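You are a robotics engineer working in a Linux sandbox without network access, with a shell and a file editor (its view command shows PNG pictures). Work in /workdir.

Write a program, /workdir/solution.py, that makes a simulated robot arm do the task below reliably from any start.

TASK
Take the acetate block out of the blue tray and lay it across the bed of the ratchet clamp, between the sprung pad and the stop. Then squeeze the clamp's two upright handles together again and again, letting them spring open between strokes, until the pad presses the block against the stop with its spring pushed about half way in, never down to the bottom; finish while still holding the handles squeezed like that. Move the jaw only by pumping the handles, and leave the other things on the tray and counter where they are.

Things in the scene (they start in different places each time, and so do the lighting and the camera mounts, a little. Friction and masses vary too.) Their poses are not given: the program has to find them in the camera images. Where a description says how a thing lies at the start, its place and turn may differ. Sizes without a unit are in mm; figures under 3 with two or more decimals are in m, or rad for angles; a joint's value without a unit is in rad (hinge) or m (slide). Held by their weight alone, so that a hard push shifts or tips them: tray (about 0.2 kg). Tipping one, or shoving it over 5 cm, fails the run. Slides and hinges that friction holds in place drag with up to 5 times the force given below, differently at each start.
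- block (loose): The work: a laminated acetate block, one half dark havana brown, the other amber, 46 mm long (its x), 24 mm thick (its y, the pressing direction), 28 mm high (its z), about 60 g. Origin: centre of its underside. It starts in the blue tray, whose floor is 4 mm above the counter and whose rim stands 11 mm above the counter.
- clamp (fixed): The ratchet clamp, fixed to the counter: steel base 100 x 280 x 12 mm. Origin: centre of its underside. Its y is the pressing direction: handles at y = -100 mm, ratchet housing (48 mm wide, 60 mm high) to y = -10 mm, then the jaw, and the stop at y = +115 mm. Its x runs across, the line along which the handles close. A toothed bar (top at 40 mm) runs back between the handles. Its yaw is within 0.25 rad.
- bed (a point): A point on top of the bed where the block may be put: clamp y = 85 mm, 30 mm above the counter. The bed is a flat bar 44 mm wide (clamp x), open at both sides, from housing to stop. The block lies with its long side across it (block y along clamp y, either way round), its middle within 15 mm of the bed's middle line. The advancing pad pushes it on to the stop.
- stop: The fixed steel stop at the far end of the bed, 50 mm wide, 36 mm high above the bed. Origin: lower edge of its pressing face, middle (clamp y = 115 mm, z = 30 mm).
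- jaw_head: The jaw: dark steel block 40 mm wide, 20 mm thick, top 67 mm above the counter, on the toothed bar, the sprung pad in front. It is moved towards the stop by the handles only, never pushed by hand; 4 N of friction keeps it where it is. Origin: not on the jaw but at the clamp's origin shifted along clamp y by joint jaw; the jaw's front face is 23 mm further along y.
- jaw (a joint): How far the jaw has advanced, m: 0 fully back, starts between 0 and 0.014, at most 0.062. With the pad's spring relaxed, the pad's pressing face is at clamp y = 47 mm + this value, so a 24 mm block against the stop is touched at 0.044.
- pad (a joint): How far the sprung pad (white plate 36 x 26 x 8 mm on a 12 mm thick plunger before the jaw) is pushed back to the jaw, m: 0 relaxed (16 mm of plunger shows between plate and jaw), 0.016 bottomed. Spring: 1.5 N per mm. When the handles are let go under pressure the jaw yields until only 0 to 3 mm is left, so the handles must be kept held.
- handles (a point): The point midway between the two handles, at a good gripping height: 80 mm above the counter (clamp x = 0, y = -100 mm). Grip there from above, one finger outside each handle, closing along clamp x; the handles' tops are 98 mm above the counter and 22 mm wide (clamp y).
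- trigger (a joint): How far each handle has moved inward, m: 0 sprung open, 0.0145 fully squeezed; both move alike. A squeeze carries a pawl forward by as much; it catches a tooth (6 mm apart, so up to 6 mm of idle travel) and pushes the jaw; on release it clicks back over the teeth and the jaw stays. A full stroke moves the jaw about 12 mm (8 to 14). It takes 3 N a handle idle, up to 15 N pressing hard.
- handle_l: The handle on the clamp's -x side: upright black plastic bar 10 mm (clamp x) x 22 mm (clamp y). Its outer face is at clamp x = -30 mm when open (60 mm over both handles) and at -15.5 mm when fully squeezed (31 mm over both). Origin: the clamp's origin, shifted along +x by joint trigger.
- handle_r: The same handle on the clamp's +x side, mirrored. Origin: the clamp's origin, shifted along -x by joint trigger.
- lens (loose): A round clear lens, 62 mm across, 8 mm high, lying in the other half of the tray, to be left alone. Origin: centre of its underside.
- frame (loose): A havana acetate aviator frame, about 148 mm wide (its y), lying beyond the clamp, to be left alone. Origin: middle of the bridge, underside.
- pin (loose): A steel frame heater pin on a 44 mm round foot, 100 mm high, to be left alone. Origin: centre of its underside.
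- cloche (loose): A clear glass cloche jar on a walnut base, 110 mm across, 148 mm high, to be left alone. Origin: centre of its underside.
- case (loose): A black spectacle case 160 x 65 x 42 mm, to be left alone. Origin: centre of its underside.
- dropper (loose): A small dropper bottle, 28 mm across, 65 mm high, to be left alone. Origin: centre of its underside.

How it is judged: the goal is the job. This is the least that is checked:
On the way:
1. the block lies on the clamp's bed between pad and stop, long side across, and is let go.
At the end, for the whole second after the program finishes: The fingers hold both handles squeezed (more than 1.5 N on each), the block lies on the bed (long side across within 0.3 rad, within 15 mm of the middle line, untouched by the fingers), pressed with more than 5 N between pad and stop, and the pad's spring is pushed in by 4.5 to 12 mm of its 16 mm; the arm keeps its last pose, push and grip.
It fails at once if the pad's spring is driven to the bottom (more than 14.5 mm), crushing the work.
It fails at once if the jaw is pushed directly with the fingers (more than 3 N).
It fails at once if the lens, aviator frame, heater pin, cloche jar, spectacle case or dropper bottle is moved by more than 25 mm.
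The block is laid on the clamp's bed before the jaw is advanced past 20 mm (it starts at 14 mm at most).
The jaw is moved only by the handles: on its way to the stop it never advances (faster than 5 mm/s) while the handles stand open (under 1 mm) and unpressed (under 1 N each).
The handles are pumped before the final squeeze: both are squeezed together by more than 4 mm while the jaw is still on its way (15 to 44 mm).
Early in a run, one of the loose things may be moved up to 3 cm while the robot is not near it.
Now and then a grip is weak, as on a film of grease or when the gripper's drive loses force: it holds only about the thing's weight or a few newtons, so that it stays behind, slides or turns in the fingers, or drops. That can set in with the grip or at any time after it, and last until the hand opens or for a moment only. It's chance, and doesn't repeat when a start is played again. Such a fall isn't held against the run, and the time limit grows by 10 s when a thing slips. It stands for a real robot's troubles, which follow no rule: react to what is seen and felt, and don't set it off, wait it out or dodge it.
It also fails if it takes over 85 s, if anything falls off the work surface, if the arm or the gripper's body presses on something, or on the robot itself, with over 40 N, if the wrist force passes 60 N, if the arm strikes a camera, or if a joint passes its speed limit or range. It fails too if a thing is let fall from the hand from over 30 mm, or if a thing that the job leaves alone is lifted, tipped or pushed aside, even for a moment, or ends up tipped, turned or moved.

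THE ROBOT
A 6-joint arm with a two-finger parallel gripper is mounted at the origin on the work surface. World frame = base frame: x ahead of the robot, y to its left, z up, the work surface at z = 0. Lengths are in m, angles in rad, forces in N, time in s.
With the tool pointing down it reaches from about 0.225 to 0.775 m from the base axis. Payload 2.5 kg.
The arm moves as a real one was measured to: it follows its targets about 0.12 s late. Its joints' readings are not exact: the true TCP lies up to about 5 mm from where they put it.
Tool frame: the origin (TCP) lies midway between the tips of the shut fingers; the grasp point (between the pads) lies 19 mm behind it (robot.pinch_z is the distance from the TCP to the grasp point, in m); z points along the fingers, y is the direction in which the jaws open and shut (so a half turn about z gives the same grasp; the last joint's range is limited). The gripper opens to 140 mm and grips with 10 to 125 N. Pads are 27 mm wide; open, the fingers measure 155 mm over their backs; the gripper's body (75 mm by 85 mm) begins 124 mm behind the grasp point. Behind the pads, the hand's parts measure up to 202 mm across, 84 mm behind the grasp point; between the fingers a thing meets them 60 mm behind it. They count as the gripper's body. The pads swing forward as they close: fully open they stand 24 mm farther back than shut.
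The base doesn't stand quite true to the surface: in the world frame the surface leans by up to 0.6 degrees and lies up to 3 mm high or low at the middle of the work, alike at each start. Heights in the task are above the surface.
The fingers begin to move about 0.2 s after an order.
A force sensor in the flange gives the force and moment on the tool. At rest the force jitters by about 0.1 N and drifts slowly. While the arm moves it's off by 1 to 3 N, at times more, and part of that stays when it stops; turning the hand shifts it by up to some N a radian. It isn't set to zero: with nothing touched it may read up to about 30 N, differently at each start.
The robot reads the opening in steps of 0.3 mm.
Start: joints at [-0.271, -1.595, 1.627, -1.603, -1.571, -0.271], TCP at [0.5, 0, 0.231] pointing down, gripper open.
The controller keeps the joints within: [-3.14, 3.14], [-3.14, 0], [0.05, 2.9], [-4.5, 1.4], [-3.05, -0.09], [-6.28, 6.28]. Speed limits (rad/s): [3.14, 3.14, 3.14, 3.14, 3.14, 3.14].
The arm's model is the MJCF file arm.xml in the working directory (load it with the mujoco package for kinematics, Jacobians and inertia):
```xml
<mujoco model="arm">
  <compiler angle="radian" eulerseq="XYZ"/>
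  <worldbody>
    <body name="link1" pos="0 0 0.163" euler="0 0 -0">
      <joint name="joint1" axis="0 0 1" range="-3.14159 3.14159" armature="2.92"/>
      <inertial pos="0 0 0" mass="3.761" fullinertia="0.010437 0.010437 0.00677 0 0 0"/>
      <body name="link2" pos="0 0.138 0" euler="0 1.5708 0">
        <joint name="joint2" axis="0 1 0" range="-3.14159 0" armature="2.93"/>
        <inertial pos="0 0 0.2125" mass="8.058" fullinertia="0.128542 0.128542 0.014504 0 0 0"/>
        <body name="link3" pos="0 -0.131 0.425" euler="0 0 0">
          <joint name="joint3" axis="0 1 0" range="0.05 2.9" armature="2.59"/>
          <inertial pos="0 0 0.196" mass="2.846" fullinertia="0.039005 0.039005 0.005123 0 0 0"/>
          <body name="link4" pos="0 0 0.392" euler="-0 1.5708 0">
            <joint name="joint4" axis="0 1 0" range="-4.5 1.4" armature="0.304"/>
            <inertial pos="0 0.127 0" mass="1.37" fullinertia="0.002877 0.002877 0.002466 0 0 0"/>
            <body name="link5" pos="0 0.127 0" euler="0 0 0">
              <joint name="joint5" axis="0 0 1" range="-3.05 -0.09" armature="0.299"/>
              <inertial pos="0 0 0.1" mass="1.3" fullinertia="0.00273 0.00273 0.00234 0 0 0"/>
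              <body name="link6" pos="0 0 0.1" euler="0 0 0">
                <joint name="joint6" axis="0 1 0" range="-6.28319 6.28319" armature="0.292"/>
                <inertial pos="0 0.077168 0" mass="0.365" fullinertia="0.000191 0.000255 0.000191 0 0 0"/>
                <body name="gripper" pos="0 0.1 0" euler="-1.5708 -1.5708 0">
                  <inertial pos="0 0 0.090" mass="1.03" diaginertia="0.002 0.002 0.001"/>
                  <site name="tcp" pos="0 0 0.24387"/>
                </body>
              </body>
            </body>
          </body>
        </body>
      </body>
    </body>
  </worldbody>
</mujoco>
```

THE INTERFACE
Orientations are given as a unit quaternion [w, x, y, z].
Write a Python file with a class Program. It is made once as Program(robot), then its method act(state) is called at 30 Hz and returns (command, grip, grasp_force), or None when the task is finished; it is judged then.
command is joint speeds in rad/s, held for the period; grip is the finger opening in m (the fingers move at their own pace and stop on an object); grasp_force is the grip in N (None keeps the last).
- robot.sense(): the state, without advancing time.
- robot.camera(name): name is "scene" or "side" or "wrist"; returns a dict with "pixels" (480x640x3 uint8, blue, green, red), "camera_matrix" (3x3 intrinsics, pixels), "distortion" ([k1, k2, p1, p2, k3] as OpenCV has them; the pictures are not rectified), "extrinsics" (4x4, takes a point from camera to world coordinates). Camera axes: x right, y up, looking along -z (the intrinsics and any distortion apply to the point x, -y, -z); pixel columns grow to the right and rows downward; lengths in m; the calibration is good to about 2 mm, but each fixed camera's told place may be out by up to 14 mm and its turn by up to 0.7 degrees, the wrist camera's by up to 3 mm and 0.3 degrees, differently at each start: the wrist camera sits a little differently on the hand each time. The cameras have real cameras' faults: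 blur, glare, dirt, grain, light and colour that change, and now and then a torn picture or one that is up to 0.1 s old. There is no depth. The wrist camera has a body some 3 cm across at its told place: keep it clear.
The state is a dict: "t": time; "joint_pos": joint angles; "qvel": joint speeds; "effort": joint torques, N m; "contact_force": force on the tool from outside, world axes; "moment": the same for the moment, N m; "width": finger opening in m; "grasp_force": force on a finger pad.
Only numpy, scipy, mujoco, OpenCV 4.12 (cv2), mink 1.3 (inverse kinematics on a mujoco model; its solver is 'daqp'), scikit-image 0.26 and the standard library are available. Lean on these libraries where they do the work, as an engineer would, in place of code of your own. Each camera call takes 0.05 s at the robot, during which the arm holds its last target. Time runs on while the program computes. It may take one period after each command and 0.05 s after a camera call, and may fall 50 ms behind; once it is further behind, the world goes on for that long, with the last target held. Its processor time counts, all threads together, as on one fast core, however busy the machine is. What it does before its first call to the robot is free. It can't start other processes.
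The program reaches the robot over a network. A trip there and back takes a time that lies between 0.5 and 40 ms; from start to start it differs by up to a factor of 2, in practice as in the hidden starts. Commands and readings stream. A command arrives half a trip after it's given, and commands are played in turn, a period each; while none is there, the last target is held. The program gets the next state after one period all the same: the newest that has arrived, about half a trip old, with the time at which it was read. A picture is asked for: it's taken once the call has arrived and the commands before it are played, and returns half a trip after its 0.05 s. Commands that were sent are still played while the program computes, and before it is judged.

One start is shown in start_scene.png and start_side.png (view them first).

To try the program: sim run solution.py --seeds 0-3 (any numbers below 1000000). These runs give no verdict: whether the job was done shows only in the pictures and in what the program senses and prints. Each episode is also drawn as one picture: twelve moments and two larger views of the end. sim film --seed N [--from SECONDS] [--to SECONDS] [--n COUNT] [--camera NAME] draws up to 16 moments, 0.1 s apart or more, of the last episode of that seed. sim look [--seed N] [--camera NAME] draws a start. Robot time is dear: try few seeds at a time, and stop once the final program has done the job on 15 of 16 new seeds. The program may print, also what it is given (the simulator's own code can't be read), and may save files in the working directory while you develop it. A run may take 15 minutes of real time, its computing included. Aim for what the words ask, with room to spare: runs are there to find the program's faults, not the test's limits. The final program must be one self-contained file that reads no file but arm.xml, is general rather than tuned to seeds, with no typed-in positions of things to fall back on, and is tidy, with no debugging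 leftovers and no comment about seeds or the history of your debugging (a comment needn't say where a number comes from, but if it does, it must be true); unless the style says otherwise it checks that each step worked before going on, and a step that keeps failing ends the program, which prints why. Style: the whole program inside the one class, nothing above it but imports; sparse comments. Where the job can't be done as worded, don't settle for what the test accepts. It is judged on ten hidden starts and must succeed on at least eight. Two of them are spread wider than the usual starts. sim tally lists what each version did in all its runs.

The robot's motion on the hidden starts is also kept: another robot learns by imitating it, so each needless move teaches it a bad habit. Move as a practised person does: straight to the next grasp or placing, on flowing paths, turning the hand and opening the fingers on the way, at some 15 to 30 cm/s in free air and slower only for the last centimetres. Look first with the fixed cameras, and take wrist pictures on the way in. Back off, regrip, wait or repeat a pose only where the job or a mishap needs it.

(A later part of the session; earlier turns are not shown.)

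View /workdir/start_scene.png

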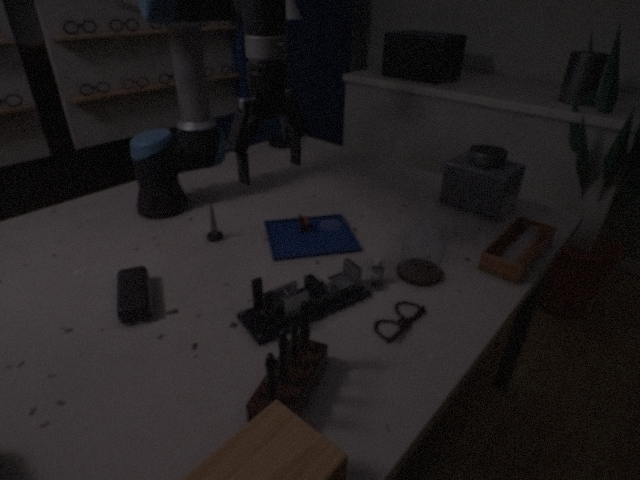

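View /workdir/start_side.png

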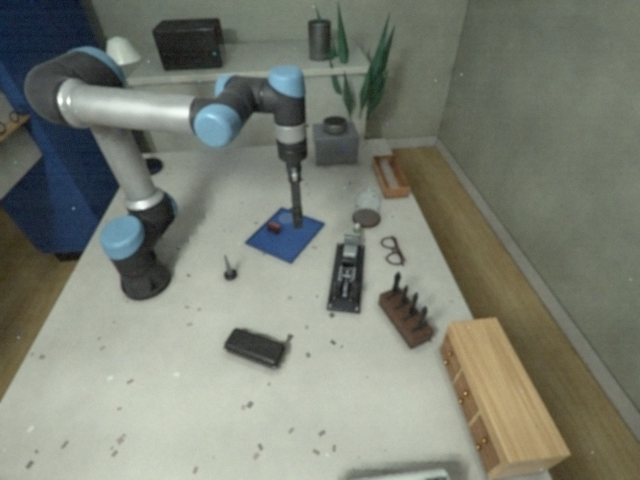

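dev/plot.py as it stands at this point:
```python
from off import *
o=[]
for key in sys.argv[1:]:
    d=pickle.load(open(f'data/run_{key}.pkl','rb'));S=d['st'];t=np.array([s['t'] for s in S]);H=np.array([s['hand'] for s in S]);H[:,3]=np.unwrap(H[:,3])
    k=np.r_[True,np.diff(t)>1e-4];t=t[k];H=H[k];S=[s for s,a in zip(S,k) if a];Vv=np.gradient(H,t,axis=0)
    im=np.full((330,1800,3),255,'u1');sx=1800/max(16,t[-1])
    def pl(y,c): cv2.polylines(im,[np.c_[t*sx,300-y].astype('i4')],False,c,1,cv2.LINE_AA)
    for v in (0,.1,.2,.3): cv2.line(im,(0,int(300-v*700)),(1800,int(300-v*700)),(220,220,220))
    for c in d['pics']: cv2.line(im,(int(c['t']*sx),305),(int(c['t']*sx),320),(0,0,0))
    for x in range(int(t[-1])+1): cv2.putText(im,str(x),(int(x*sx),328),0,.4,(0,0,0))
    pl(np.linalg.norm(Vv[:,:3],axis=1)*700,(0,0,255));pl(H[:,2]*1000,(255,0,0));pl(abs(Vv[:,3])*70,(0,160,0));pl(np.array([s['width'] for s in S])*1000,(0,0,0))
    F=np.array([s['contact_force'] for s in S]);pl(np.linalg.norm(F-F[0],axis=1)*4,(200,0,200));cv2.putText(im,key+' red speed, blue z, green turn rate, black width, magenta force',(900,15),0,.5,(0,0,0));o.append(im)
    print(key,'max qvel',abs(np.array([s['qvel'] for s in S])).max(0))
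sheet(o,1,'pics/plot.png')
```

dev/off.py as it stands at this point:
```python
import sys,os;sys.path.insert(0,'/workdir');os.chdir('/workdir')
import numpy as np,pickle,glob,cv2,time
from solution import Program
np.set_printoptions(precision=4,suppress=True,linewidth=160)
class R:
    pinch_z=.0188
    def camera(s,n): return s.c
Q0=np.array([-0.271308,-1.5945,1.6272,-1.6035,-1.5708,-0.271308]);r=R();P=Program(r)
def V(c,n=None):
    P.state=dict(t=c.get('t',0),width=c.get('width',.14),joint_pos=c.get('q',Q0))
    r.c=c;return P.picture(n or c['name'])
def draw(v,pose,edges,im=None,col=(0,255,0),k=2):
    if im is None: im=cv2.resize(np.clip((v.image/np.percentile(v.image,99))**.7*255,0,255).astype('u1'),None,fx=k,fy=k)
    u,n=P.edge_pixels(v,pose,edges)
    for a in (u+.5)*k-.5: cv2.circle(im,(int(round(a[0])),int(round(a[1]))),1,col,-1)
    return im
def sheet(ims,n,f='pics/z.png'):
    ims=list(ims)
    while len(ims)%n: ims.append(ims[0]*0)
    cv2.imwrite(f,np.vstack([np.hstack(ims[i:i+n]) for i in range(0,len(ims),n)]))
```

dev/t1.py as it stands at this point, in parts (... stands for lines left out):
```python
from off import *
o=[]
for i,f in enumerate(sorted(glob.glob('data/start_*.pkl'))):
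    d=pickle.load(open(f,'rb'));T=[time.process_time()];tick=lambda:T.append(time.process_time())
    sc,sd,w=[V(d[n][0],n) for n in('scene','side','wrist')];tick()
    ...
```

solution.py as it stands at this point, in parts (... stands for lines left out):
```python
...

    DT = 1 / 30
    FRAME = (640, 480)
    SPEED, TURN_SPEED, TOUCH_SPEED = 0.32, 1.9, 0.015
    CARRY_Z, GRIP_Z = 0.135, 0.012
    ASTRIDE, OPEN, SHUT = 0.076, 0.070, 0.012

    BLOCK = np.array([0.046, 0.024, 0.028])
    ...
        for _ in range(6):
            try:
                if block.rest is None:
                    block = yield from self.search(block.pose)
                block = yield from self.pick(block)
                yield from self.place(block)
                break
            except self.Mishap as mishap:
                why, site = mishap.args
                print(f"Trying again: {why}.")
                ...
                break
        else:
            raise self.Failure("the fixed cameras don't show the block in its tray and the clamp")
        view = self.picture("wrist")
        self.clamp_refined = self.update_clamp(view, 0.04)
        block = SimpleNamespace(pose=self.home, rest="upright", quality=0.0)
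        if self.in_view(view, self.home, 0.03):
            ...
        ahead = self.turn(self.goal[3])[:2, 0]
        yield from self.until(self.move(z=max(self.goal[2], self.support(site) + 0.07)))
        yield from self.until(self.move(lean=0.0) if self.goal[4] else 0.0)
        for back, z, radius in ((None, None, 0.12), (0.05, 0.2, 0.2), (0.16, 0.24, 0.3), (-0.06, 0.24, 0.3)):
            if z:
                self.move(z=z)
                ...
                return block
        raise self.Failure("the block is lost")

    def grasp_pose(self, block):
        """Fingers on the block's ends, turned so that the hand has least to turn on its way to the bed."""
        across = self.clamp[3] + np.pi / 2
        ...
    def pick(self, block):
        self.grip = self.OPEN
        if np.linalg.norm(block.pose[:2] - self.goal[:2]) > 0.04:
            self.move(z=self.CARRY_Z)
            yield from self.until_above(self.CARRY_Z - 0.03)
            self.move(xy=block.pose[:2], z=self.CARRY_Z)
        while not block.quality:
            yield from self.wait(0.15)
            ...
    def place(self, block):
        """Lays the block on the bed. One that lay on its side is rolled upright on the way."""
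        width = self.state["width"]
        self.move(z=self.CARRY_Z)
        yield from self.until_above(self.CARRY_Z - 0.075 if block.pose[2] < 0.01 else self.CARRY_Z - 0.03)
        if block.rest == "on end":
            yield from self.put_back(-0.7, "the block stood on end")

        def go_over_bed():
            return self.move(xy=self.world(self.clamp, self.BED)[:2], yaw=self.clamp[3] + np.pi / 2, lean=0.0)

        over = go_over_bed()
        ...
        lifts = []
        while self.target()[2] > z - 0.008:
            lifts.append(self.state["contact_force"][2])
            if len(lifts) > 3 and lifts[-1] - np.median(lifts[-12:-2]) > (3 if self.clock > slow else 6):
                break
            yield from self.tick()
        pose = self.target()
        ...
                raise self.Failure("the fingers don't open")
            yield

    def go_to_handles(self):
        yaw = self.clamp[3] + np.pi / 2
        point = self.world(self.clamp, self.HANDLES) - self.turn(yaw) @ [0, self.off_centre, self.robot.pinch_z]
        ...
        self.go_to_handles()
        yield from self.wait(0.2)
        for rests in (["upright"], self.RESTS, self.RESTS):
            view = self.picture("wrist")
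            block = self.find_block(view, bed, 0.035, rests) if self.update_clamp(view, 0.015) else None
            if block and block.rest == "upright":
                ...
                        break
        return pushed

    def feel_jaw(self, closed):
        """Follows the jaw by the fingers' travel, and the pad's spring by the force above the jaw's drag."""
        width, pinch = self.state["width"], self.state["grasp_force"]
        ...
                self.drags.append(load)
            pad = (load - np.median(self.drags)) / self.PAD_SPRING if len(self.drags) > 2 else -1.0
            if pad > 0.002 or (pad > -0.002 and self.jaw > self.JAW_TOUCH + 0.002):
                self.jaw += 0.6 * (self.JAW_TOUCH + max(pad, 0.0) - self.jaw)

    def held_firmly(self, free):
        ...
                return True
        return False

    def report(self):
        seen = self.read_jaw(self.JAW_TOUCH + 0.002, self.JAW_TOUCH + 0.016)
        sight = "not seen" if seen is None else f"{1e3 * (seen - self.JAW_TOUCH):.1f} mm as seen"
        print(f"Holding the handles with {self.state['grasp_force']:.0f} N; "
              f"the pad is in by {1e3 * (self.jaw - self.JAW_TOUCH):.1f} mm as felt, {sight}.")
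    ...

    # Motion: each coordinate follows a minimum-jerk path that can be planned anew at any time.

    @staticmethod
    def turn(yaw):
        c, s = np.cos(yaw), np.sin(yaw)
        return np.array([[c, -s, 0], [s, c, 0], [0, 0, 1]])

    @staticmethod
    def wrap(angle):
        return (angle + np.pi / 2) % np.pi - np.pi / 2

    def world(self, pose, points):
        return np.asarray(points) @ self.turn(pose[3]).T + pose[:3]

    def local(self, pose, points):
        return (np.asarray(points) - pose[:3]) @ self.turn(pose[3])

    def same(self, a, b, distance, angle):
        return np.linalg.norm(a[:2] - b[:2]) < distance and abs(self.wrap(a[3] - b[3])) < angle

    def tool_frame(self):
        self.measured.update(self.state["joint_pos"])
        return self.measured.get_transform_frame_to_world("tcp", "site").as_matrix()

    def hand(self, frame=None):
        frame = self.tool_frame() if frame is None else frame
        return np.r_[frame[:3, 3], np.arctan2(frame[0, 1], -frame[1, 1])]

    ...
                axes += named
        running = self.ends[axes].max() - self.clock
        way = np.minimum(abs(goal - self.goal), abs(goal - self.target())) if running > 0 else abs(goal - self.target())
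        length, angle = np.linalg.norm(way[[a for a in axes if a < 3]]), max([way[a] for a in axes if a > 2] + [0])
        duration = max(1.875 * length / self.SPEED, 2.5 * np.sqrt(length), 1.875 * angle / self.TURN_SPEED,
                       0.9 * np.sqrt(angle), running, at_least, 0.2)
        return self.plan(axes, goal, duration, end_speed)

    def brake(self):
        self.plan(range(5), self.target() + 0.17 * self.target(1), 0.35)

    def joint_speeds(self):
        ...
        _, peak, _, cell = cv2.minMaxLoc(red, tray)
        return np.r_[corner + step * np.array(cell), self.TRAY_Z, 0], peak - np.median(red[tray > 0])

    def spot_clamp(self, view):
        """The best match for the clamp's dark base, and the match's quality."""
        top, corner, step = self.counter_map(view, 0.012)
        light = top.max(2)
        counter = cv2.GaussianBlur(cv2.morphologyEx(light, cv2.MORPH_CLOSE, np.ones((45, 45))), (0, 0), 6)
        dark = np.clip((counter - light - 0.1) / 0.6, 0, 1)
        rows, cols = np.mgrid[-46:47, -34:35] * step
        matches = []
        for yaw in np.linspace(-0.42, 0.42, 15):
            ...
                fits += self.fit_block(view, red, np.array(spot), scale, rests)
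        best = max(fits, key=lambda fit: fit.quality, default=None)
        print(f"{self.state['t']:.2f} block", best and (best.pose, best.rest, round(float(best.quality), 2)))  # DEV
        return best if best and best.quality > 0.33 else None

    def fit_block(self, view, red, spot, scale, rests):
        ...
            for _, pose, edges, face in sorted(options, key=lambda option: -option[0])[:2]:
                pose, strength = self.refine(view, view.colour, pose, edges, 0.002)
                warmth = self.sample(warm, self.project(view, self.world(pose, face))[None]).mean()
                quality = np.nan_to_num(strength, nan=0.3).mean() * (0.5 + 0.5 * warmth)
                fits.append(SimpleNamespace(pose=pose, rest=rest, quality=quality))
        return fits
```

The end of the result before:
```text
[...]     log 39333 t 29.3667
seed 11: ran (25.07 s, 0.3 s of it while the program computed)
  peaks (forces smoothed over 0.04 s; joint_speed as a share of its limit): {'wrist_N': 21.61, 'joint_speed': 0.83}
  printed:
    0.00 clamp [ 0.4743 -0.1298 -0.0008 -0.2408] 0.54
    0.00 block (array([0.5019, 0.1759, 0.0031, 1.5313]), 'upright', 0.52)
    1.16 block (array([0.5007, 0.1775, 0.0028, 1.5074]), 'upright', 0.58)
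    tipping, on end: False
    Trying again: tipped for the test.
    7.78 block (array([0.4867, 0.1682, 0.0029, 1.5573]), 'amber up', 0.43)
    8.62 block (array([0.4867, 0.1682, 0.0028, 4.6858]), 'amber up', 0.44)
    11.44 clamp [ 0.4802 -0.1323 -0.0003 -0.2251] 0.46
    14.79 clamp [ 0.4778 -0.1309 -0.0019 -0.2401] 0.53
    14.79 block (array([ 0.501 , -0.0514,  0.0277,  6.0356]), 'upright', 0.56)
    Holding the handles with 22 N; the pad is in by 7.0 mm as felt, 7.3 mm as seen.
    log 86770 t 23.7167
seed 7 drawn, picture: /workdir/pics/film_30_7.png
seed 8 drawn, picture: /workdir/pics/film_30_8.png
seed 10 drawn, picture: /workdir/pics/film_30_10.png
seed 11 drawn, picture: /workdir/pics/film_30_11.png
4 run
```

```bash
cd /workdir; python dev/plot.py 31323 3484 86770; cat > dev/t6.py <<'E'
from off import *
import io,contextlib
for key in ('31323','3484','39333','86770','56701','55106','134411'):
    d=pickle.load(open(f'data/run_{key}.pkl','rb'));P.lenses.clear();V(d['pics'][2]);P.home=P.spot_block(V(d['pics'][0]))[0]
    S=d['st'];qv=np.array([s['qvel'] for s in S]);i=abs(qv).max(1).argmax();print('==',key,'peak at',S[i]['t'],qv[i])
    for c in [c for c in d['pics'][3:] if c['width']>.069][:7]:
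        v=V(c);P.clamp=c['clamp'];allf=[];of=P.fit_block
        P.fit_block=lambda *a:(allf.append(of(*a)),allf[-1])[1]
        with contextlib.redirect_stdout(io.StringIO()): P.find_block(v,P.hand(v.tool)*[1,1,0,0],.2,P.RESTS,4)
        del P.fit_block
        print(f"{c['t']:5.2f}",' | '.join(' '.join(f"{max(f.quality for f in F if f.rest==r_):.2f}" for r_ in P.RESTS) for F in allf))
E
python dev/t6.py
```

View /workdir/pics/plot.png

View /workdir/pics/film_30_11.png

```text
31323 max qvel [0.9835 1.2884 2.0985 2.5985 1.7145 1.8453]
3484 max qvel [0.8253 1.2571 1.9427 2.5977 0.9387 2.3439]
86770 max qvel [1.0916 1.2897 1.8942 2.5981 1.4567 2.5112]
== 31323 peak at 5.325 [ 0.7585 -0.0551  1.2344 -2.5985 -1.2902  1.8175]
 1.32 0.55 0.38 0.38 0.41 | 0.56 0.41 0.41 0.42 | 0.12 0.15 0.15 0.10 | 0.10 0.15 0.15 0.09
 2.58 0.61 0.36 0.33 0.53 | 0.11 0.13 0.12 0.08 | 0.10 0.12 0.12 0.07 | 0.13 0.14 0.14 0.13
 9.03 0.36 0.26 0.26 0.51 | 0.10 0.15 0.15 0.08 | 0.09 0.11 0.10 0.07 | 0.09 0.08 0.08 0.09
 9.52 0.37 0.24 0.24 0.52 | 0.09 0.15 0.15 0.08 | 0.07 0.10 0.10 0.08 | 0.10 0.09 0.09 0.08
14.93 0.54 0.30 0.30 0.45 | 0.54 0.27 0.27 0.46 | 0.09 0.15 0.15 0.08 | 0.08 0.10 0.09 0.08
16.79 0.61 0.41 0.41 0.30 | 0.61 0.39 0.39 0.30 | 0.14 0.16 0.15 0.13 | 0.15 0.17 0.16 0.14
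21.73 0.59 0.31 0.31 0.39 | 0.59 0.34 0.34 0.38 | 0.23 0.25 0.25 0.20 | 0.18 0.26 0.26 0.18
== 3484 peak at 4.4083 [ 0.3144  0.0084  1.2091 -2.5977 -0.6175  0.3335]
 1.69 0.61 0.37 0.29 0.38 | 0.63 0.40 0.25 0.40 | 0.13 0.15 0.14 0.12 | 0.14 0.16 0.13 0.11
 8.24 0.39 0.50 0.50 0.32 | 0.39 0.51 0.51 0.32 | 0.20 0.23 0.19 0.17 | 0.18 0.19 0.18 0.18
 9.06 0.39 0.53 0.55 0.35 | 0.35 0.47 0.28 0.26 | 0.24 0.20 0.20 0.23 | 0.14 0.16 0.15 0.14
15.86 0.63 0.37 0.37 0.41 | 0.13 0.13 0.15 0.12 | 0.19 0.23 0.22 0.24 | 0.22 0.18 0.18 0.21
16.75 0.20 0.19 0.19 0.24 | 0.18 0.19 0.19 0.15 | 0.07 0.07 0.07 0.06 | 0.20 0.21 0.21 0.22
16.75 0.16 0.13 0.13 0.18 | 0.17 0.19 0.19 0.14 | 0.20 0.18 0.18 0.22 | 0.18 0.20 0.20 0.18
== 39333 peak at 8.3583 [-0.3388  0.5653 -1.6003  2.5986  0.5933 -0.1961]
 0.82 0.12 0.14 0.14 0.11 | 0.12 0.14 0.14 0.11 | 0.13 0.13 0.16 0.12 | 0.16 0.14 0.14 0.11
 2.14 0.62 0.42 0.38 0.57 | 0.64 0.45 0.40 0.58 | 0.17 0.21 0.25 0.13 | 0.14 0.10 0.11 0.13
 8.69 0.32 0.24 0.24 0.56 | 0.15 0.12 0.12 0.14 | 0.09 0.12 0.12 0.10 | 0.12 0.14 0.14 0.18
 9.18 0.35 0.24 0.24 0.57 | 0.13 0.12 0.12 0.13 | 0.09 0.12 0.12 0.08 | 0.16 0.20 0.20 0.16
14.82 0.56 0.36 0.36 0.54 | 0.15 0.12 0.12 0.14 | 0.11 0.12 0.12 0.19 | 0.09 0.12 0.12 0.09
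16.68 0.55 0.39 0.39 0.27 | 0.57 0.43 0.43 0.30 | 0.23 0.24 0.20 0.24 | 0.17 0.15 0.15 0.14
21.52 0.48 0.33 0.33 0.42 | 0.50 0.33 0.33 0.41 | 0.12 0.11 0.10 0.11 | 0.13 0.14 0.16 0.14
== 86770 peak at 7.4417 [-0.1228  0.6282 -1.5875  2.5981  0.181  -0.0735]
 1.16 0.58 0.39 0.29 0.37 | 0.16 0.14 0.14 0.13 | 0.07 0.11 0.11 0.08 | 0.12 0.10 0.10 0.11
 7.78 0.34 0.42 0.42 0.29 | 0.15 0.17 0.17 0.14 | 0.35 0.43 0.43 0.33 | 0.16 0.16 0.16 0.15
 8.62 0.36 0.44 0.42 0.32 | 0.13 0.13 0.12 0.14 | 0.13 0.10 0.10 0.12 | 0.08 0.13 0.13 0.07
14.79 0.54 0.31 0.31 0.34 | 0.55 0.35 0.35 0.35 | 0.17 0.15 0.15 0.14 | 0.10 0.09 0.09 0.09
15.68 0.06 0.06 0.06 0.13 | 0.03 0.03 0.03 0.05 | 0.07 0.06 0.06 0.06 | 0.11 0.08 0.08 0.08
== 56701 peak at 9.2167 [-0.6016  0.0537 -0.0601  0.0059 -0.0008 -2.217 ]
 1.15 0.36 0.22 0.22 0.32 | 0.16 0.19 0.19 0.19 | 0.14 0.13 0.13 0.09 | 0.15 0.17 0.17 0.18
 2.17 0.50 0.31 0.31 0.36 | 0.51 0.34 0.34 0.37 | 0.08 0.15 0.13 0.07 | 0.11 0.11 0.11 0.09
 5.76 0.44 0.32 0.32 0.37 | 0.45 0.30 0.30 0.39 | 0.18 0.19 0.17 0.16 | 0.17 0.17 0.16 0.17
 7.07 0.59 0.35 0.35 0.34 | 0.12 0.14 0.14 0.08 | 0.17 0.21 0.21 0.19 | 0.10 0.10 0.10 0.09
11.37 0.48 0.28 0.28 0.36 | 0.50 0.28 0.28 0.38 | 0.10 0.08 0.08 0.11 | 0.10 0.08 0.08 0.07
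12.25 0.14 0.13 0.15 0.12 | 0.13 0.14 0.15 0.10 | 0.12 0.13 0.13 0.11 | 0.12 0.11 0.11 0.11
== 55106 peak at 5.1917 [-0.5008 -0.3968  0.4814 -0.0832 -0.0022 -2.3672]
 1.48 0.53 0.34 0.34 0.38 | 0.53 0.34 0.34 0.39 | 0.06 0.04 0.04 0.05 | 0.06 0.05 0.05 0.05
 2.54 0.48 0.31 0.31 0.36 | 0.49 0.34 0.34 0.37 | 0.16 0.18 0.18 0.14 | 0.09 0.12 0.11 0.07
 7.91 0.50 0.32 0.32 0.35 | 0.48 0.31 0.31 0.32 | 0.11 0.12 0.12 0.13 | 0.09 0.09 0.09 0.08
 8.76 0.12 0.11 0.12 0.15 | 0.06 0.06 0.06 0.07 | 0.12 0.09 0.09 0.12 | 0.03 0.03 0.03 0.03
== 134411 peak at 1.2167 [ 0.4217  0.1366  0.0529 -0.1909  0.0007 -1.4481]
 2.05 0.53 0.37 0.37 0.39 | 0.54 0.42 0.42 0.39 | 0.32 0.37 0.37 0.23 | 0.16 0.17 0.19 0.15
 7.29 0.66 0.40 0.40 0.41 | 0.67 0.41 0.41 0.41 | 0.26 0.26 0.25 0.30 | 0.26 0.27 0.27 0.25
 8.14 0.26 0.21 0.26 0.18 | 0.19 0.13 0.13 0.14 | 0.14 0.14 0.15 0.14 | 0.21 0.12 0.23 0.24
```

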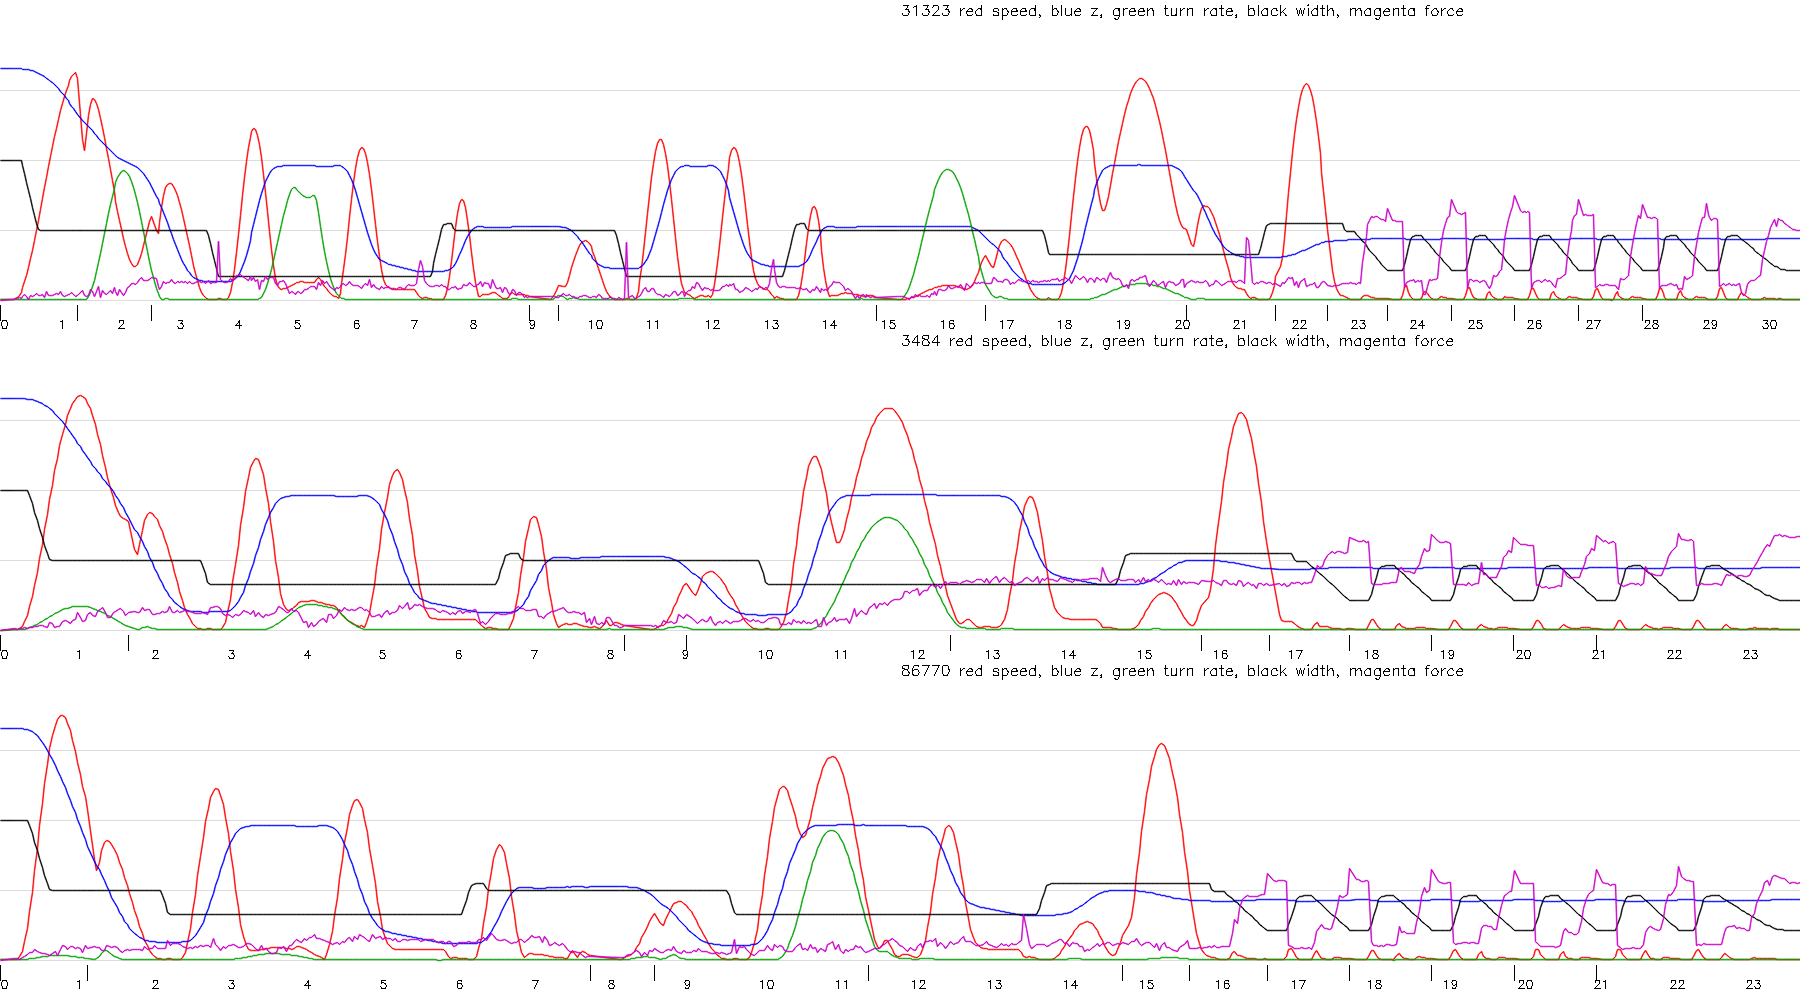

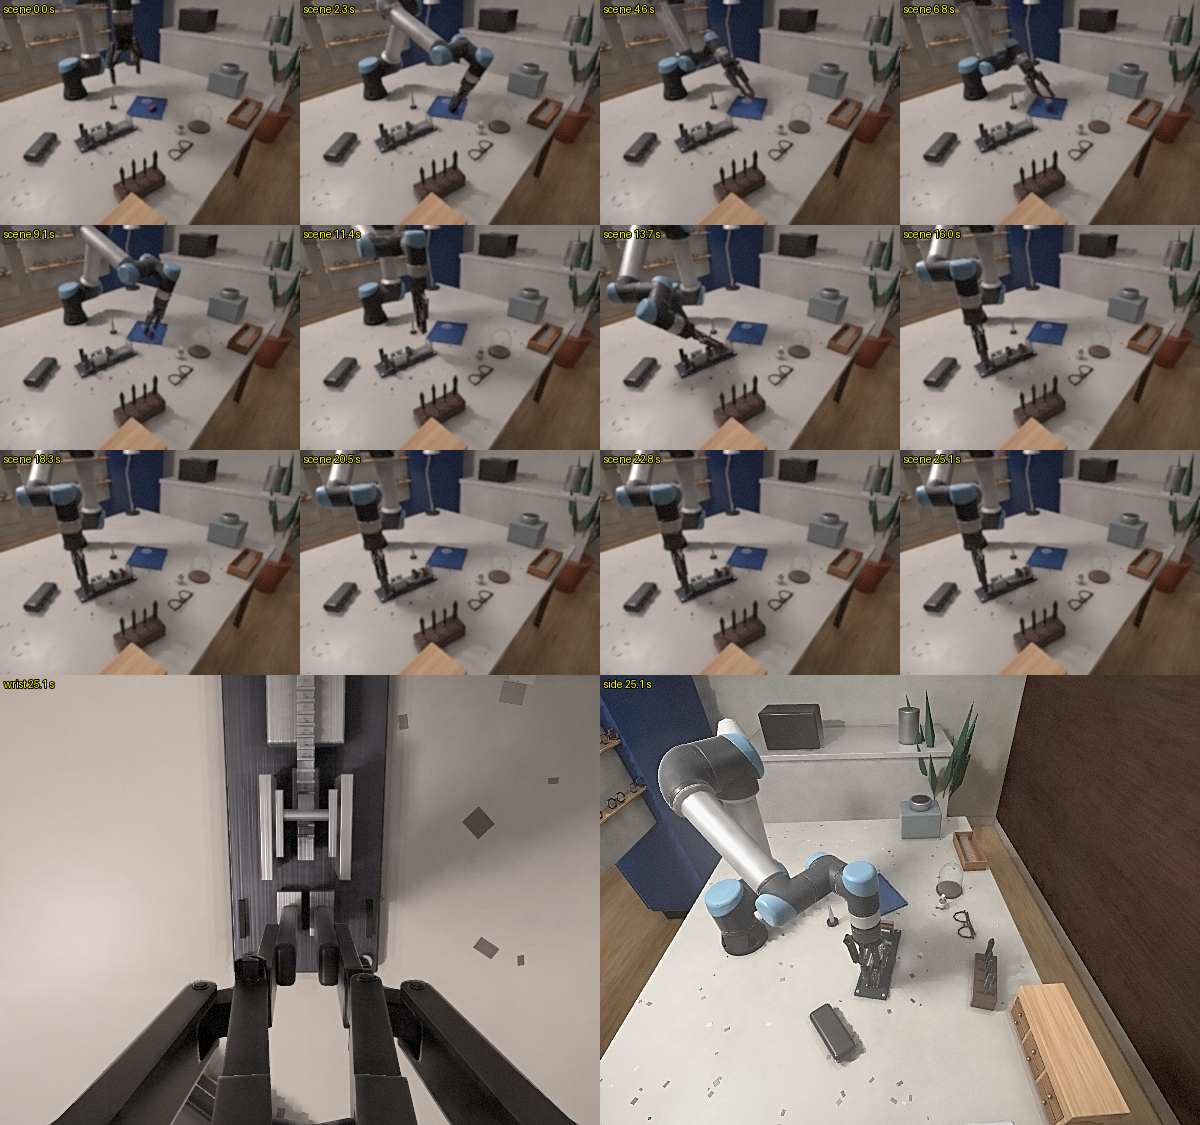

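```bash
cd /workdir; python - <<'E'
s=open('solution.py').read()
def rep(a,b):
    global s
    assert s.count(a)>=1,a
    s=s.replace(a,b)
def between(a,b,new):
    global s
    i=s.index(a);j=s.index(b,i);s=s[:i]+new+s[j:]
rep('0.32, 1.9, 0.015','0.30, 1.7, 0.015')
rep('0.076, 0.070, 0.012','0.078, 0.070, 0.012')
rep('''        length, angle = np.linalg.norm(way[[a for a in axes if a < 3]]), max([way[a] for a in axes if a > 2] + [0])
''','''        way *= np.isin(range(5), axes)
        length, angle = np.linalg.norm(way[:3]), max(way[3], 2 * way[4])
''')
rep('''                    block = yield from self.search(block.pose)
''','''                    block = yield from self.search(block.pose)
                    if self.lies_on_bed(block):
                        yield from self.cross_to_handles()
                        break
''')
rep('''        view = self.picture("wrist")
        self.clamp_refined''','''        self.bulky = self.spot_bulky_things(side)
        view = self.picture("wrist")
        self.clamp_refined''')
between('        for back, z, radius in ((None','    def grasp_pose','''        looks = (site, None, None), (site, 0.05, 0.2), (site, 0.16, 0.24), (self.home, 0.05, 0.2), (site, -0.06, 0.24)
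        for place, back, z in looks:
            if z:
                self.move(z=z)
                yield from self.until_above(self.HIGH_Z - 0.01)
                self.move(xy=place[:2] - back * ahead)
            yield from self.until(self.ends.max() + 0.15)
            block = self.find_block(self.picture("wrist"), place, 0.25 if z else 0.15, self.RESTS, spots=4)
            if block and block.quality > 0.4:
                return block
        raise self.Failure("the block is lost")

    def carry_height(self, a, b):
        """Low, unless something bulky such as the cloche stands near the way from a to b."""
        way = np.linspace(a[:2], b[:2], 20)
        near = (np.linalg.norm(self.bulky[:, None] - way, axis=2) < 0.085).any()
        return self.HIGH_Z if near else self.CARRY_Z

''')
rep('CARRY_Z, GRIP_Z = 0.135, 0.012','HIGH_Z, CARRY_Z, GRIP_Z = 0.175, 0.135, 0.012')
rep('''            self.move(z=self.CARRY_Z)
            yield from self.until_above(self.CARRY_Z - 0.03)
            self.move(xy=block.pose[:2], z=self.CARRY_Z)
''','''            height = yield from self.rise_for(block.pose)
            self.move(xy=block.pose[:2], z=height)
''')
rep('''        self.move(z=self.CARRY_Z)
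        yield from self.until_above(self.CARRY_Z - 0.075 if block.pose[2] < 0.01 else self.CARRY_Z - 0.03)
        if block.rest == "on end":
            yield from self.put_back(-0.7, "the block stood on end")
''','''        if block.rest == "on end":
            yield from self.put_back(-0.7, "the block stood on end")
        in_tray = np.linalg.norm(block.pose[:2] - self.home[:2]) < 0.06
        yield from self.rise_for(self.world(self.clamp, self.BED), early=0.075 if in_tray else 0.03)
''')
rep('''        self.move(z=self.CARRY_Z)
        yield from self.until_above(self.CARRY_Z - 0.03)
        yield from self.until(self.move(xy=self.home''','''        yield from self.rise_for(self.home)
        yield from self.until(self.move(xy=self.home''')
rep('''    def grasp_pose''','''    def rise_for(self, place, early=0.03):
        """Rises until it is safe to set off for a place."""
        height = self.carry_height(self.goal, place)
        self.move(z=height)
        yield from self.until_above(height - early)
        return height

    def grasp_pose''')
rep('''            if len(lifts) > 3 and lifts[-1] - np.median(lifts[-12:-2]) > (3 if self.clock > slow else 6):
                break''','''            jump = lifts[-1] - np.median(lifts[-12:-2] or lifts)
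            if jump > (3 if self.clock > slow else 6) and self.hand()[2] < z + 0.02:
                break''')
between('    def go_to_handles','    def feel_jaw','''    def handles_pose(self):
        yaw = self.clamp[3] + np.pi / 2
        return np.r_[self.world(self.clamp, self.HANDLES) - self.turn(yaw) @ [0, self.off_centre, self.robot.pinch_z], yaw]

    def go_to_handles(self):
        pose = self.handles_pose()
        return self.move(xy=pose[:2], z=pose[2], yaw=pose[3])

    def cross_to_handles(self):
        self.grip = self.ASTRIDE
        pose = self.handles_pose()
        yield from self.rise_for(pose)
        yield from self.until(self.move(xy=pose[:2], yaw=pose[3]))
        self.update_clamp(self.picture("wrist"), 0.02)

    def lies_on_bed(self, block):
        x, y, _ = self.local(self.clamp, block.pose[:3])
        square = abs(self.wrap(block.pose[3] - self.clamp[3])) < 0.2
        return block.rest == "upright" and square and abs(x) < 0.010 and 0.058 < y < 0.107

    def check_bed(self):
        """Sets off for the handles, the open fingers astride the clamp, and sees how the block lies."""
        if self.goal[4]:
            yield from self.until(self.move(z=self.clamp[2] + 0.07, lean=0.0))
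        bed, let_go = np.r_[self.world(self.clamp, self.BED), 0], self.goal[:4].copy()
        self.go_to_handles()
        yield from self.wait(0.17)
        for _ in range(4):
            view, before = self.picture("wrist"), self.handles_pose()
            if self.update_clamp(view, 0.015) and abs(self.local(before, self.handles_pose()[:3])[1]) < 0.004:
                block = self.find_block(view, bed, 0.035)
                if not block or block.quality < 0.45:
                    block = self.find_block(view, bed, 0.035, self.RESTS)
                if block and self.lies_on_bed(block):
                    # The fingers left the block on their middle line, so an offset is the camera's error.
                    self.off_centre = np.clip(self.local(let_go, block.pose[:3])[1], -0.004, 0.004)
                    return
            yield from self.until(self.brake() + 0.1)
        raise self.Mishap("the block doesn't lie properly on the bed", bed)

    def pump(self):
        yield from self.until(self.go_to_handles())
        self.grip, self.force = self.HANDLES_FREE + 0.004, 28.0
        self.jaw, self.drags = self.read_jaw(0.0, 0.015) or 0.014, []
        if abs(self.local(self.goal, self.handles_pose()[:3])[1]) > 0.003:
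            yield from self.until(self.go_to_handles())
        yield from self.wait(0.07)
        free, wasted, doubted = self.state["contact_force"], 0, False
        for _ in range(16):
            wasted = 0 if (yield from self.squeeze(free)) else wasted + 1
            print(f"{self.state['t']:.2f} stroke w {self.state['width']*1e3:.1f} jaw {self.jaw*1e3:.1f} drag {np.median(self.drags or [0]):.1f}")  # DEV
            if self.jaw > self.JAW_GOAL - 0.002 and (yield from self.held_firmly(free)):
                seen = self.read_jaw(self.JAW_TOUCH, self.JAW_TOUCH + 0.016)
                if doubted or not seen or seen > self.JAW_TOUCH + 0.005:
                    return self.report(seen)
                doubted = True
            if wasted == 4:
                break
            self.grip = self.HANDLES_FREE
            if self.jaw < self.JAW_TOUCH:
                self.jaw = self.read_jaw(self.jaw - 0.003, self.jaw + 0.001) or self.jaw
            yield from self.open_fingers(self.HANDLES_FREE)
        raise self.Failure("pumping the handles doesn't bring the pad half way in")

    def squeeze(self, free):
        """One stroke, to the handles' end or until the pad is half way in; true if it pushed the jaw."""
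        rate = 0.07 if self.jaw < self.JAW_TOUCH - 0.002 else 0.05
        if self.jaw > self.JAW_TOUCH + 0.0035:
            # Let go under pressure, the jaw may or may not have yielded: feel for it slowly.
            self.jaw, rate = self.JAW_TOUCH + 0.0035, 0.012
        width, moved, pushed = self.state["width"], self.clock, False
        while self.clock < moved + 0.6 and width > self.HANDLES_SHUT - 0.0005:
            # The fingers obey late, so the order never runs further ahead than the jaw may still go.
            aim = max(width - 2 * max(self.JAW_GOAL - self.jaw, 0.001), self.HANDLES_SHUT - 0.002)
            self.grip = max(self.grip - rate * self.DT, min(aim, self.grip + 0.002))
            self.centre_on_handles(free)
            yield
            closed, width = width - self.state["width"], self.state["width"]
            if closed > 0:
                moved = self.clock
                if width < self.HANDLES_OPEN and self.state["grasp_force"] > 3.6:
                    pushed = True
                    self.feel_jaw(closed)
                    if self.jaw > self.JAW_GOAL - 0.0007:
                        break
        return pushed

''')
rep('self.jaw += 0.6 * (self.JAW_TOUCH + max(pad, 0.0) - self.jaw)','self.jaw += min(0.6 * (self.JAW_TOUCH + max(pad, 0.0) - self.jaw), 0.0025)')
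rep('''    def report(self):
        seen = self.read_jaw(self.JAW_TOUCH + 0.002, self.JAW_TOUCH + 0.016)
''','''    def report(self, seen):
''')
rep('        self.plan(range(5), self.target() + 0.17','        return self.plan(range(5), self.target() + 0.17')
rep('''    def spot_clamp(self, view):
        """The best match for the clamp's dark base, and the match's quality."""
        top, corner, step = self.counter_map(view, 0.012)
        light = top.max(2)
        counter = cv2.GaussianBlur(cv2.morphologyEx(light, cv2.MORPH_CLOSE, np.ones((45, 45))), (0, 0), 6)
        dark = np.clip((counter - light - 0.1) / 0.6, 0, 1)
''','''    @staticmethod
    def darkness(top):
        light = top.max(2)
        counter = cv2.GaussianBlur(cv2.morphologyEx(light, cv2.MORPH_CLOSE, np.ones((45, 45))), (0, 0), 6)
        return np.clip((counter - light - 0.1) / 0.6, 0, 1)

    def spot_bulky_things(self, view):
        """Places covered by broad dark things other than the tray and the clamp."""
        top, corner, step = self.counter_map(view, 0.012)
        solid = (self.darkness(top) > 0.3) & (cv2.blur(top[..., 2] - top[..., 0], (3, 3)) > 0)
        solid = cv2.morphologyEx(solid.astype(np.uint8), cv2.MORPH_OPEN, cv2.getStructuringElement(cv2.MORPH_ELLIPSE, (17, 17)))
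        places = corner + step * np.argwhere(solid)[::3, ::-1]
        x, y, _ = self.local(self.clamp, np.c_[places, np.zeros(len(places))]).T
        return places[(abs(x) > 0.07) | (abs(y) > 0.19)]

    def spot_clamp(self, view):
        """The best match for the clamp's dark base, and the match's quality."""
        top, corner, step = self.counter_map(view, 0.012)
        dark = self.darkness(top)
''')
rep('best.quality > 0.33','best.quality > 0.27')
rep('(0.5 + 0.5 * warmth)','(0.5 + 0.5 * warmth) * (0.88 if rest == "on end" else 1)')
open('solution.py','w').write(s)
E
cat > dev/t7.py <<'E'
from off import *
o=[]
for i,f in enumerate(sorted(glob.glob('data/start_*.pkl'))):
    d=pickle.load(open(f,'rb'));sd=V(d['side'][0],'side');P.clamp=P.spot_clamp(sd)[0];h=P.spot_block(V(d['scene'][0],'scene'))[0];P.bulky=P.spot_bulky_things(sd)
    top,c,st=P.counter_map(sd,.012);im=np.clip(np.exp(top)*150,0,255).astype('u1')
    for p in P.bulky: im[int(round((p[1]-c[1])/st)),int(round((p[0]-c[0])/st))]=(0,0,255)
    bed=P.world(P.clamp,P.BED);cv2.line(im,((h[:2]-c)/st).astype(int),((bed[:2]-c)/st).astype(int),(0,255,0));o.append(im[::-1]);print(P.carry_height(h,bed),end=' ')
sheet(o,6,'pics/t7.png')
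E
python dev/t7.py; python dev/mk.py; sim run dev/rec.py --seeds 20-27 | grep -v 'stroke\|printed'
```

View /workdir/pics/t7.png

```text
0.135 0.135 0.135 0.135 0.135 0.135 0.135 0.135 0.135 0.135 0.135 0.135 seed 20: ran (18.43 s)
  peaks (forces smoothed over 0.04 s; joint_speed as a share of its limit): {'wrist_N': 20.25, 'joint_speed': 0.51}
    0.00 clamp [ 0.5664 -0.199   0.      0.1449] 0.65
    0.98 block (array([0.4632, 0.1705, 0.0039, 3.0816]), 'upright', 0.49)
    2.67 block (array([0.463 , 0.1675, 0.0038, 3.2324]), 'upright', 0.61)
    3.19 block (array([0.4632, 0.1673, 0.0036, 3.2112]), 'upright', 0.63)
    6.34 clamp [ 0.5673 -0.1996  0.001   0.1456] 0.68
    8.06 clamp [ 0.5675 -0.2003 -0.0003  0.1465] 0.52
    8.06 block (array([ 0.555 , -0.1132,  0.0293,  3.2844]), 'upright', 0.63)
    Holding the handles with 21 N; the pad is in by 7.1 mm as felt, 7.3 mm as seen.
    log 123404 t 17.0833
seed 21: ran (13.93 s)
  peaks (forces smoothed over 0.04 s; joint_speed as a share of its limit): {'wrist_N': 20.83, 'joint_speed': 0.64}
    0.00 clamp [ 0.5197 -0.041   0.0003 -0.2079] 0.57
    0.82 block (array([0.6401, 0.2534, 0.0042, 4.3102]), 'upright', 0.56)
    2.04 block (array([0.6368, 0.2545, 0.0043, 4.2712]), 'upright', 0.56)
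    5.49 clamp [ 0.5188 -0.0387  0.0004 -0.2104] 0.73
    7.17 clamp [ 0.5189 -0.0392 -0.0014 -0.208 ] 0.56
    7.17 block (array([0.5379, 0.0471, 0.0284, 6.1003]), 'upright', 0.57)
    Holding the handles with 11 N; the pad is in by 7.4 mm as felt, 7.0 mm as seen.
    log 75021 t 12.575
seed 22: ran (17.97 s, 0.33 s of it while the program computed)
  peaks (forces smoothed over 0.04 s; joint_speed as a share of its limit): {'wrist_N': 23.73, 'joint_speed': 0.6}
    0.00 clamp [ 0.5103 -0.1609 -0.0011 -0.2457] 0.68
    1.32 block (array([0.4876, 0.3641, 0.0028, 0.9548]), 'upright', 0.58)
    2.41 block (array([0.4855, 0.3653, 0.0027, 0.94  ]), 'upright', 0.57)
    Trying again: the block slipped from the fingers.
    4.53 block (array([0.4849, 0.3648, 0.0027, 0.9373]), 'upright', 0.58)
    5.07 block (array([0.485 , 0.3646, 0.0027, 0.9456]), 'upright', 0.58)
    9.28 clamp [ 0.511  -0.1609 -0.001  -0.2473] 0.7
    10.93 clamp [ 0.511  -0.1613 -0.0026 -0.2461] 0.54
    10.93 block (array([ 0.5332, -0.0763,  0.0273,  2.8943]), 'upright', 0.64)
    Holding the handles with 15 N; the pad is in by 7.3 mm as felt, 6.8 mm as seen.
    log 46225 t 16.625
seed 23: ran (17.7 s)
  peaks (forces smoothed over 0.04 s; joint_speed as a share of its limit): {'wrist_N': 21.4, 'joint_speed': 0.52}
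    0.00 clamp [ 0.5383 -0.1629  0.0021 -0.1966] 0.61
    0.98 block (array([0.6281, 0.2862, 0.0058, 0.2465]), 'upright', 0.56)
    3.00 block (array([0.6276, 0.287 , 0.0058, 0.2433]), 'upright', 0.55)
    6.76 clamp [ 0.5406 -0.1632  0.0024 -0.1981] 0.64
    8.44 clamp [ 0.541  -0.1615  0.001  -0.1983] 0.45
    8.44 block (array([ 0.5586, -0.0774,  0.0305,  6.0699]), 'upright', 0.6)
    Holding the handles with 21 N; the pad is in by 6.9 mm as felt, 6.8 mm as seen.
    log 148822 t 16.3417
seed 24: ran (60.9 s, 1.4 s of it while the program computed)
  peaks (forces smoothed over 0.04 s; joint_speed as a share of its limit): {'wrist_N': 14.9, 'joint_speed': 0.41}
    0.00 clamp [ 0.7382 -0.1724 -0.      0.2163] 0.0
    0.00 block (array([0.5543, 0.2168, 0.0039, 0.2398]), 'upright', 0.55)
    2.12 block (array([0.5472, 0.2182, 0.0036, 0.2289]), 'upright', 0.53)
    2.50 block (array([0.5474, 0.2182, 0.0035, 0.2258]), 'upright', 0.51)
    6.16 clamp [ 0.7871 -0.1444 -0.0008  0.2645] 0.11
    6.54 clamp [ 0.7672 -0.1448  0.0001  0.1029] 0.09
    6.92 clamp [ 0.7664 -0.1459  0.0003  0.1223] 0.11
    7.31 clamp [ 0.7664 -0.146   0.0003  0.1221] 0.11
    7.69 clamp [ 0.7664 -0.146   0.0003  0.1223] 0.11
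    Trying again: the clamp can't be made out.
    13.14 block (array([0.5498, 0.2102, 0.0036, 3.3094]), 'upright', 0.52)
    13.64 block (array([0.5497, 0.2101, 0.0036, 0.1711]), 'upright', 0.51)
    Trying again: the block slipped from the fingers.
    15.76 block (array([0.5473, 0.2094, 0.0037, 3.3051]), 'upright', 0.52)
    16.25 block (array([0.5474, 0.2095, 0.0037, 0.1707]), 'upright', 0.52)
    20.00 clamp [ 0.7868 -0.1447 -0.0013  0.2631] 0.11
    20.36 clamp [ 0.767  -0.1449  0.0001  0.0991] 0.1
    20.71 clamp [ 0.7665 -0.146   0.0001  0.123 ] 0.11
    21.06 clamp [ 0.7665 -0.146   0.0002  0.1224] 0.11
    21.41 clamp [ 0.7861 -0.1461  0.0004  0.271 ] 0.11
    Trying again: the clamp can't be made out.
    26.82 block (array([0.5499, 0.2094, 0.0036, 0.1731]), 'upright', 0.49)
    27.31 block (array([0.5499, 0.2095, 0.0037, 0.1821]), 'upright', 0.5)
    31.06 clamp [ 0.7868 -0.1444 -0.0012  0.2607] 0.11
    31.41 clamp [ 0.767  -0.1448  0.0002  0.0987] 0.1
    31.76 clamp [ 0.7664 -0.146   0.0003  0.1221] 0.11
    32.12 clamp [ 0.7861 -0.1461  0.0003  0.2707] 0.11
    32.47 clamp [ 0.7862 -0.146   0.0003  0.2719] 0.11
    Trying again: the clamp can't be made out.
    37.88 block (array([0.5501, 0.2093, 0.0036, 0.1894]), 'upright', 0.49)
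    38.38 block (array([0.55  , 0.2093, 0.0035, 0.1834]), 'upright', 0.49)
    42.13 clamp [ 0.787  -0.1446 -0.0014  0.26  ] 0.11
    42.52 clamp [ 0.7671 -0.145   0.0003  0.1033] 0.1
    42.90 clamp [ 0.7664 -0.1459  0.0003  0.1223] 0.11
    43.28 clamp [ 0.7862 -0.1461  0.0003  0.2718] 0.11
    43.67 clamp [ 0.786  -0.1461  0.0003  0.2707] 0.11
    Trying again: the clamp can't be made out.
    49.12 block (array([0.5501, 0.2095, 0.0036, 0.1848]), 'upright', 0.49)
    49.63 block (array([0.55  , 0.2093, 0.0036, 0.1736]), 'upright', 0.49)
    53.38 clamp [ 0.787  -0.1446 -0.0014  0.2593] 0.11
    53.77 clamp [ 0.7671 -0.1449  0.0003  0.1033] 0.1
    54.15 clamp [ 0.7664 -0.1459  0.0004  0.1222] 0.11
    54.53 clamp [ 0.7664 -0.146   0.0004  0.1223] 0.11
    54.92 clamp [ 0.7664 -0.146   0.0004  0.1223] 0.11
    Trying again: the clamp can't be made out.
    Stopped: the block can't be laid on the bed, as the clamp can't be made out.
    log 17308 t 59.6
seed 25: ran (13.65 s)
  peaks (forces smoothed over 0.04 s; joint_speed as a share of its limit): {'wrist_N': 22.36, 'joint_speed': 0.31}
    0.00 clamp [ 0.4568 -0.1077 -0.0019  0.0823] 0.58
    0.00 block (array([0.5333, 0.2774, 0.002 , 3.0125]), 'upright', 0.56)
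    1.86 block (array([0.5304, 0.277 , 0.0019, 3.0128]), 'upright', 0.54)
    5.24 clamp [ 0.4553 -0.1141 -0.0037  0.0847] 0.65
    6.79 clamp [ 0.4562 -0.1127 -0.0024  0.0839] 0.51
    6.79 block (array([ 0.4464, -0.0304,  0.0276,  3.2541]), 'upright', 0.54)
    Holding the handles with 12 N; the pad is in by 7.4 mm as felt, 7.8 mm as seen.
    log 13356 t 12.3
seed 26: ran (13.94 s)
  peaks (forces smoothed over 0.04 s; joint_speed as a share of its limit): {'wrist_N': 21.29, 'joint_speed': 0.66}
    0.00 clamp [ 0.4778 -0.1679 -0.0012 -0.0165] 0.58
    0.98 block (array([0.4597, 0.1485, 0.0026, 4.2435]), 'upright', 0.45)
    1.60 block (array([0.4612, 0.1501, 0.0026, 4.2137]), 'upright', 0.44)
    5.33 clamp [ 0.4804 -0.1724  0.0005 -0.0175] 0.59
    7.11 clamp [ 0.481  -0.1728 -0.0012 -0.0166] 0.4
    7.11 block (array([ 0.4812, -0.0845,  0.0285, -0.0155]), 'upright', 0.49)
    Holding the handles with 11 N; the pad is in by 7.6 mm as felt, 6.5 mm as seen.
    log 61984 t 12.5917
seed 27: ran (14.42 s)
  peaks (forces smoothed over 0.04 s; joint_speed as a share of its limit): {'wrist_N': 21.15, 'joint_speed': 0.67}
    0.00 clamp [ 0.5585 -0.2151 -0.0011 -0.0901] 0.58
    0.00 block (array([0.493 , 0.1357, 0.0028, 1.2239]), 'upright', 0.55)
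    1.05 block (array([0.4928, 0.1388, 0.0026, 1.2138]), 'upright', 0.51)
    4.53 clamp [ 0.5604 -0.2114 -0.0007 -0.0922] 0.49
    6.22 clamp [ 0.5603 -0.2118 -0.0025 -0.0908] 0.52
    6.22 block (array([ 0.5702, -0.1258,  0.0273,  3.0487]), 'upright', 0.49)
    Holding the handles with 22 N; the pad is in by 6.9 mm as felt, 7.0 mm as seen.
    log 31405 t 13.075
seed 20 drawn, picture: /workdir/pics/film_38_20.png
seed 21 drawn, picture: /workdir/pics/film_38_21.png
seed 22 drawn, picture: /workdir/pics/film_38_22.png
seed 23 drawn, picture: /workdir/pics/film_38_23.png
seed 24 drawn, picture: /workdir/pics/film_38_24.png
seed 25 drawn, picture: /workdir/pics/film_38_25.png
seed 26 drawn, picture: /workdir/pics/film_38_26.png
seed 27 drawn, picture: /workdir/pics/film_38_27.png
8 run
```

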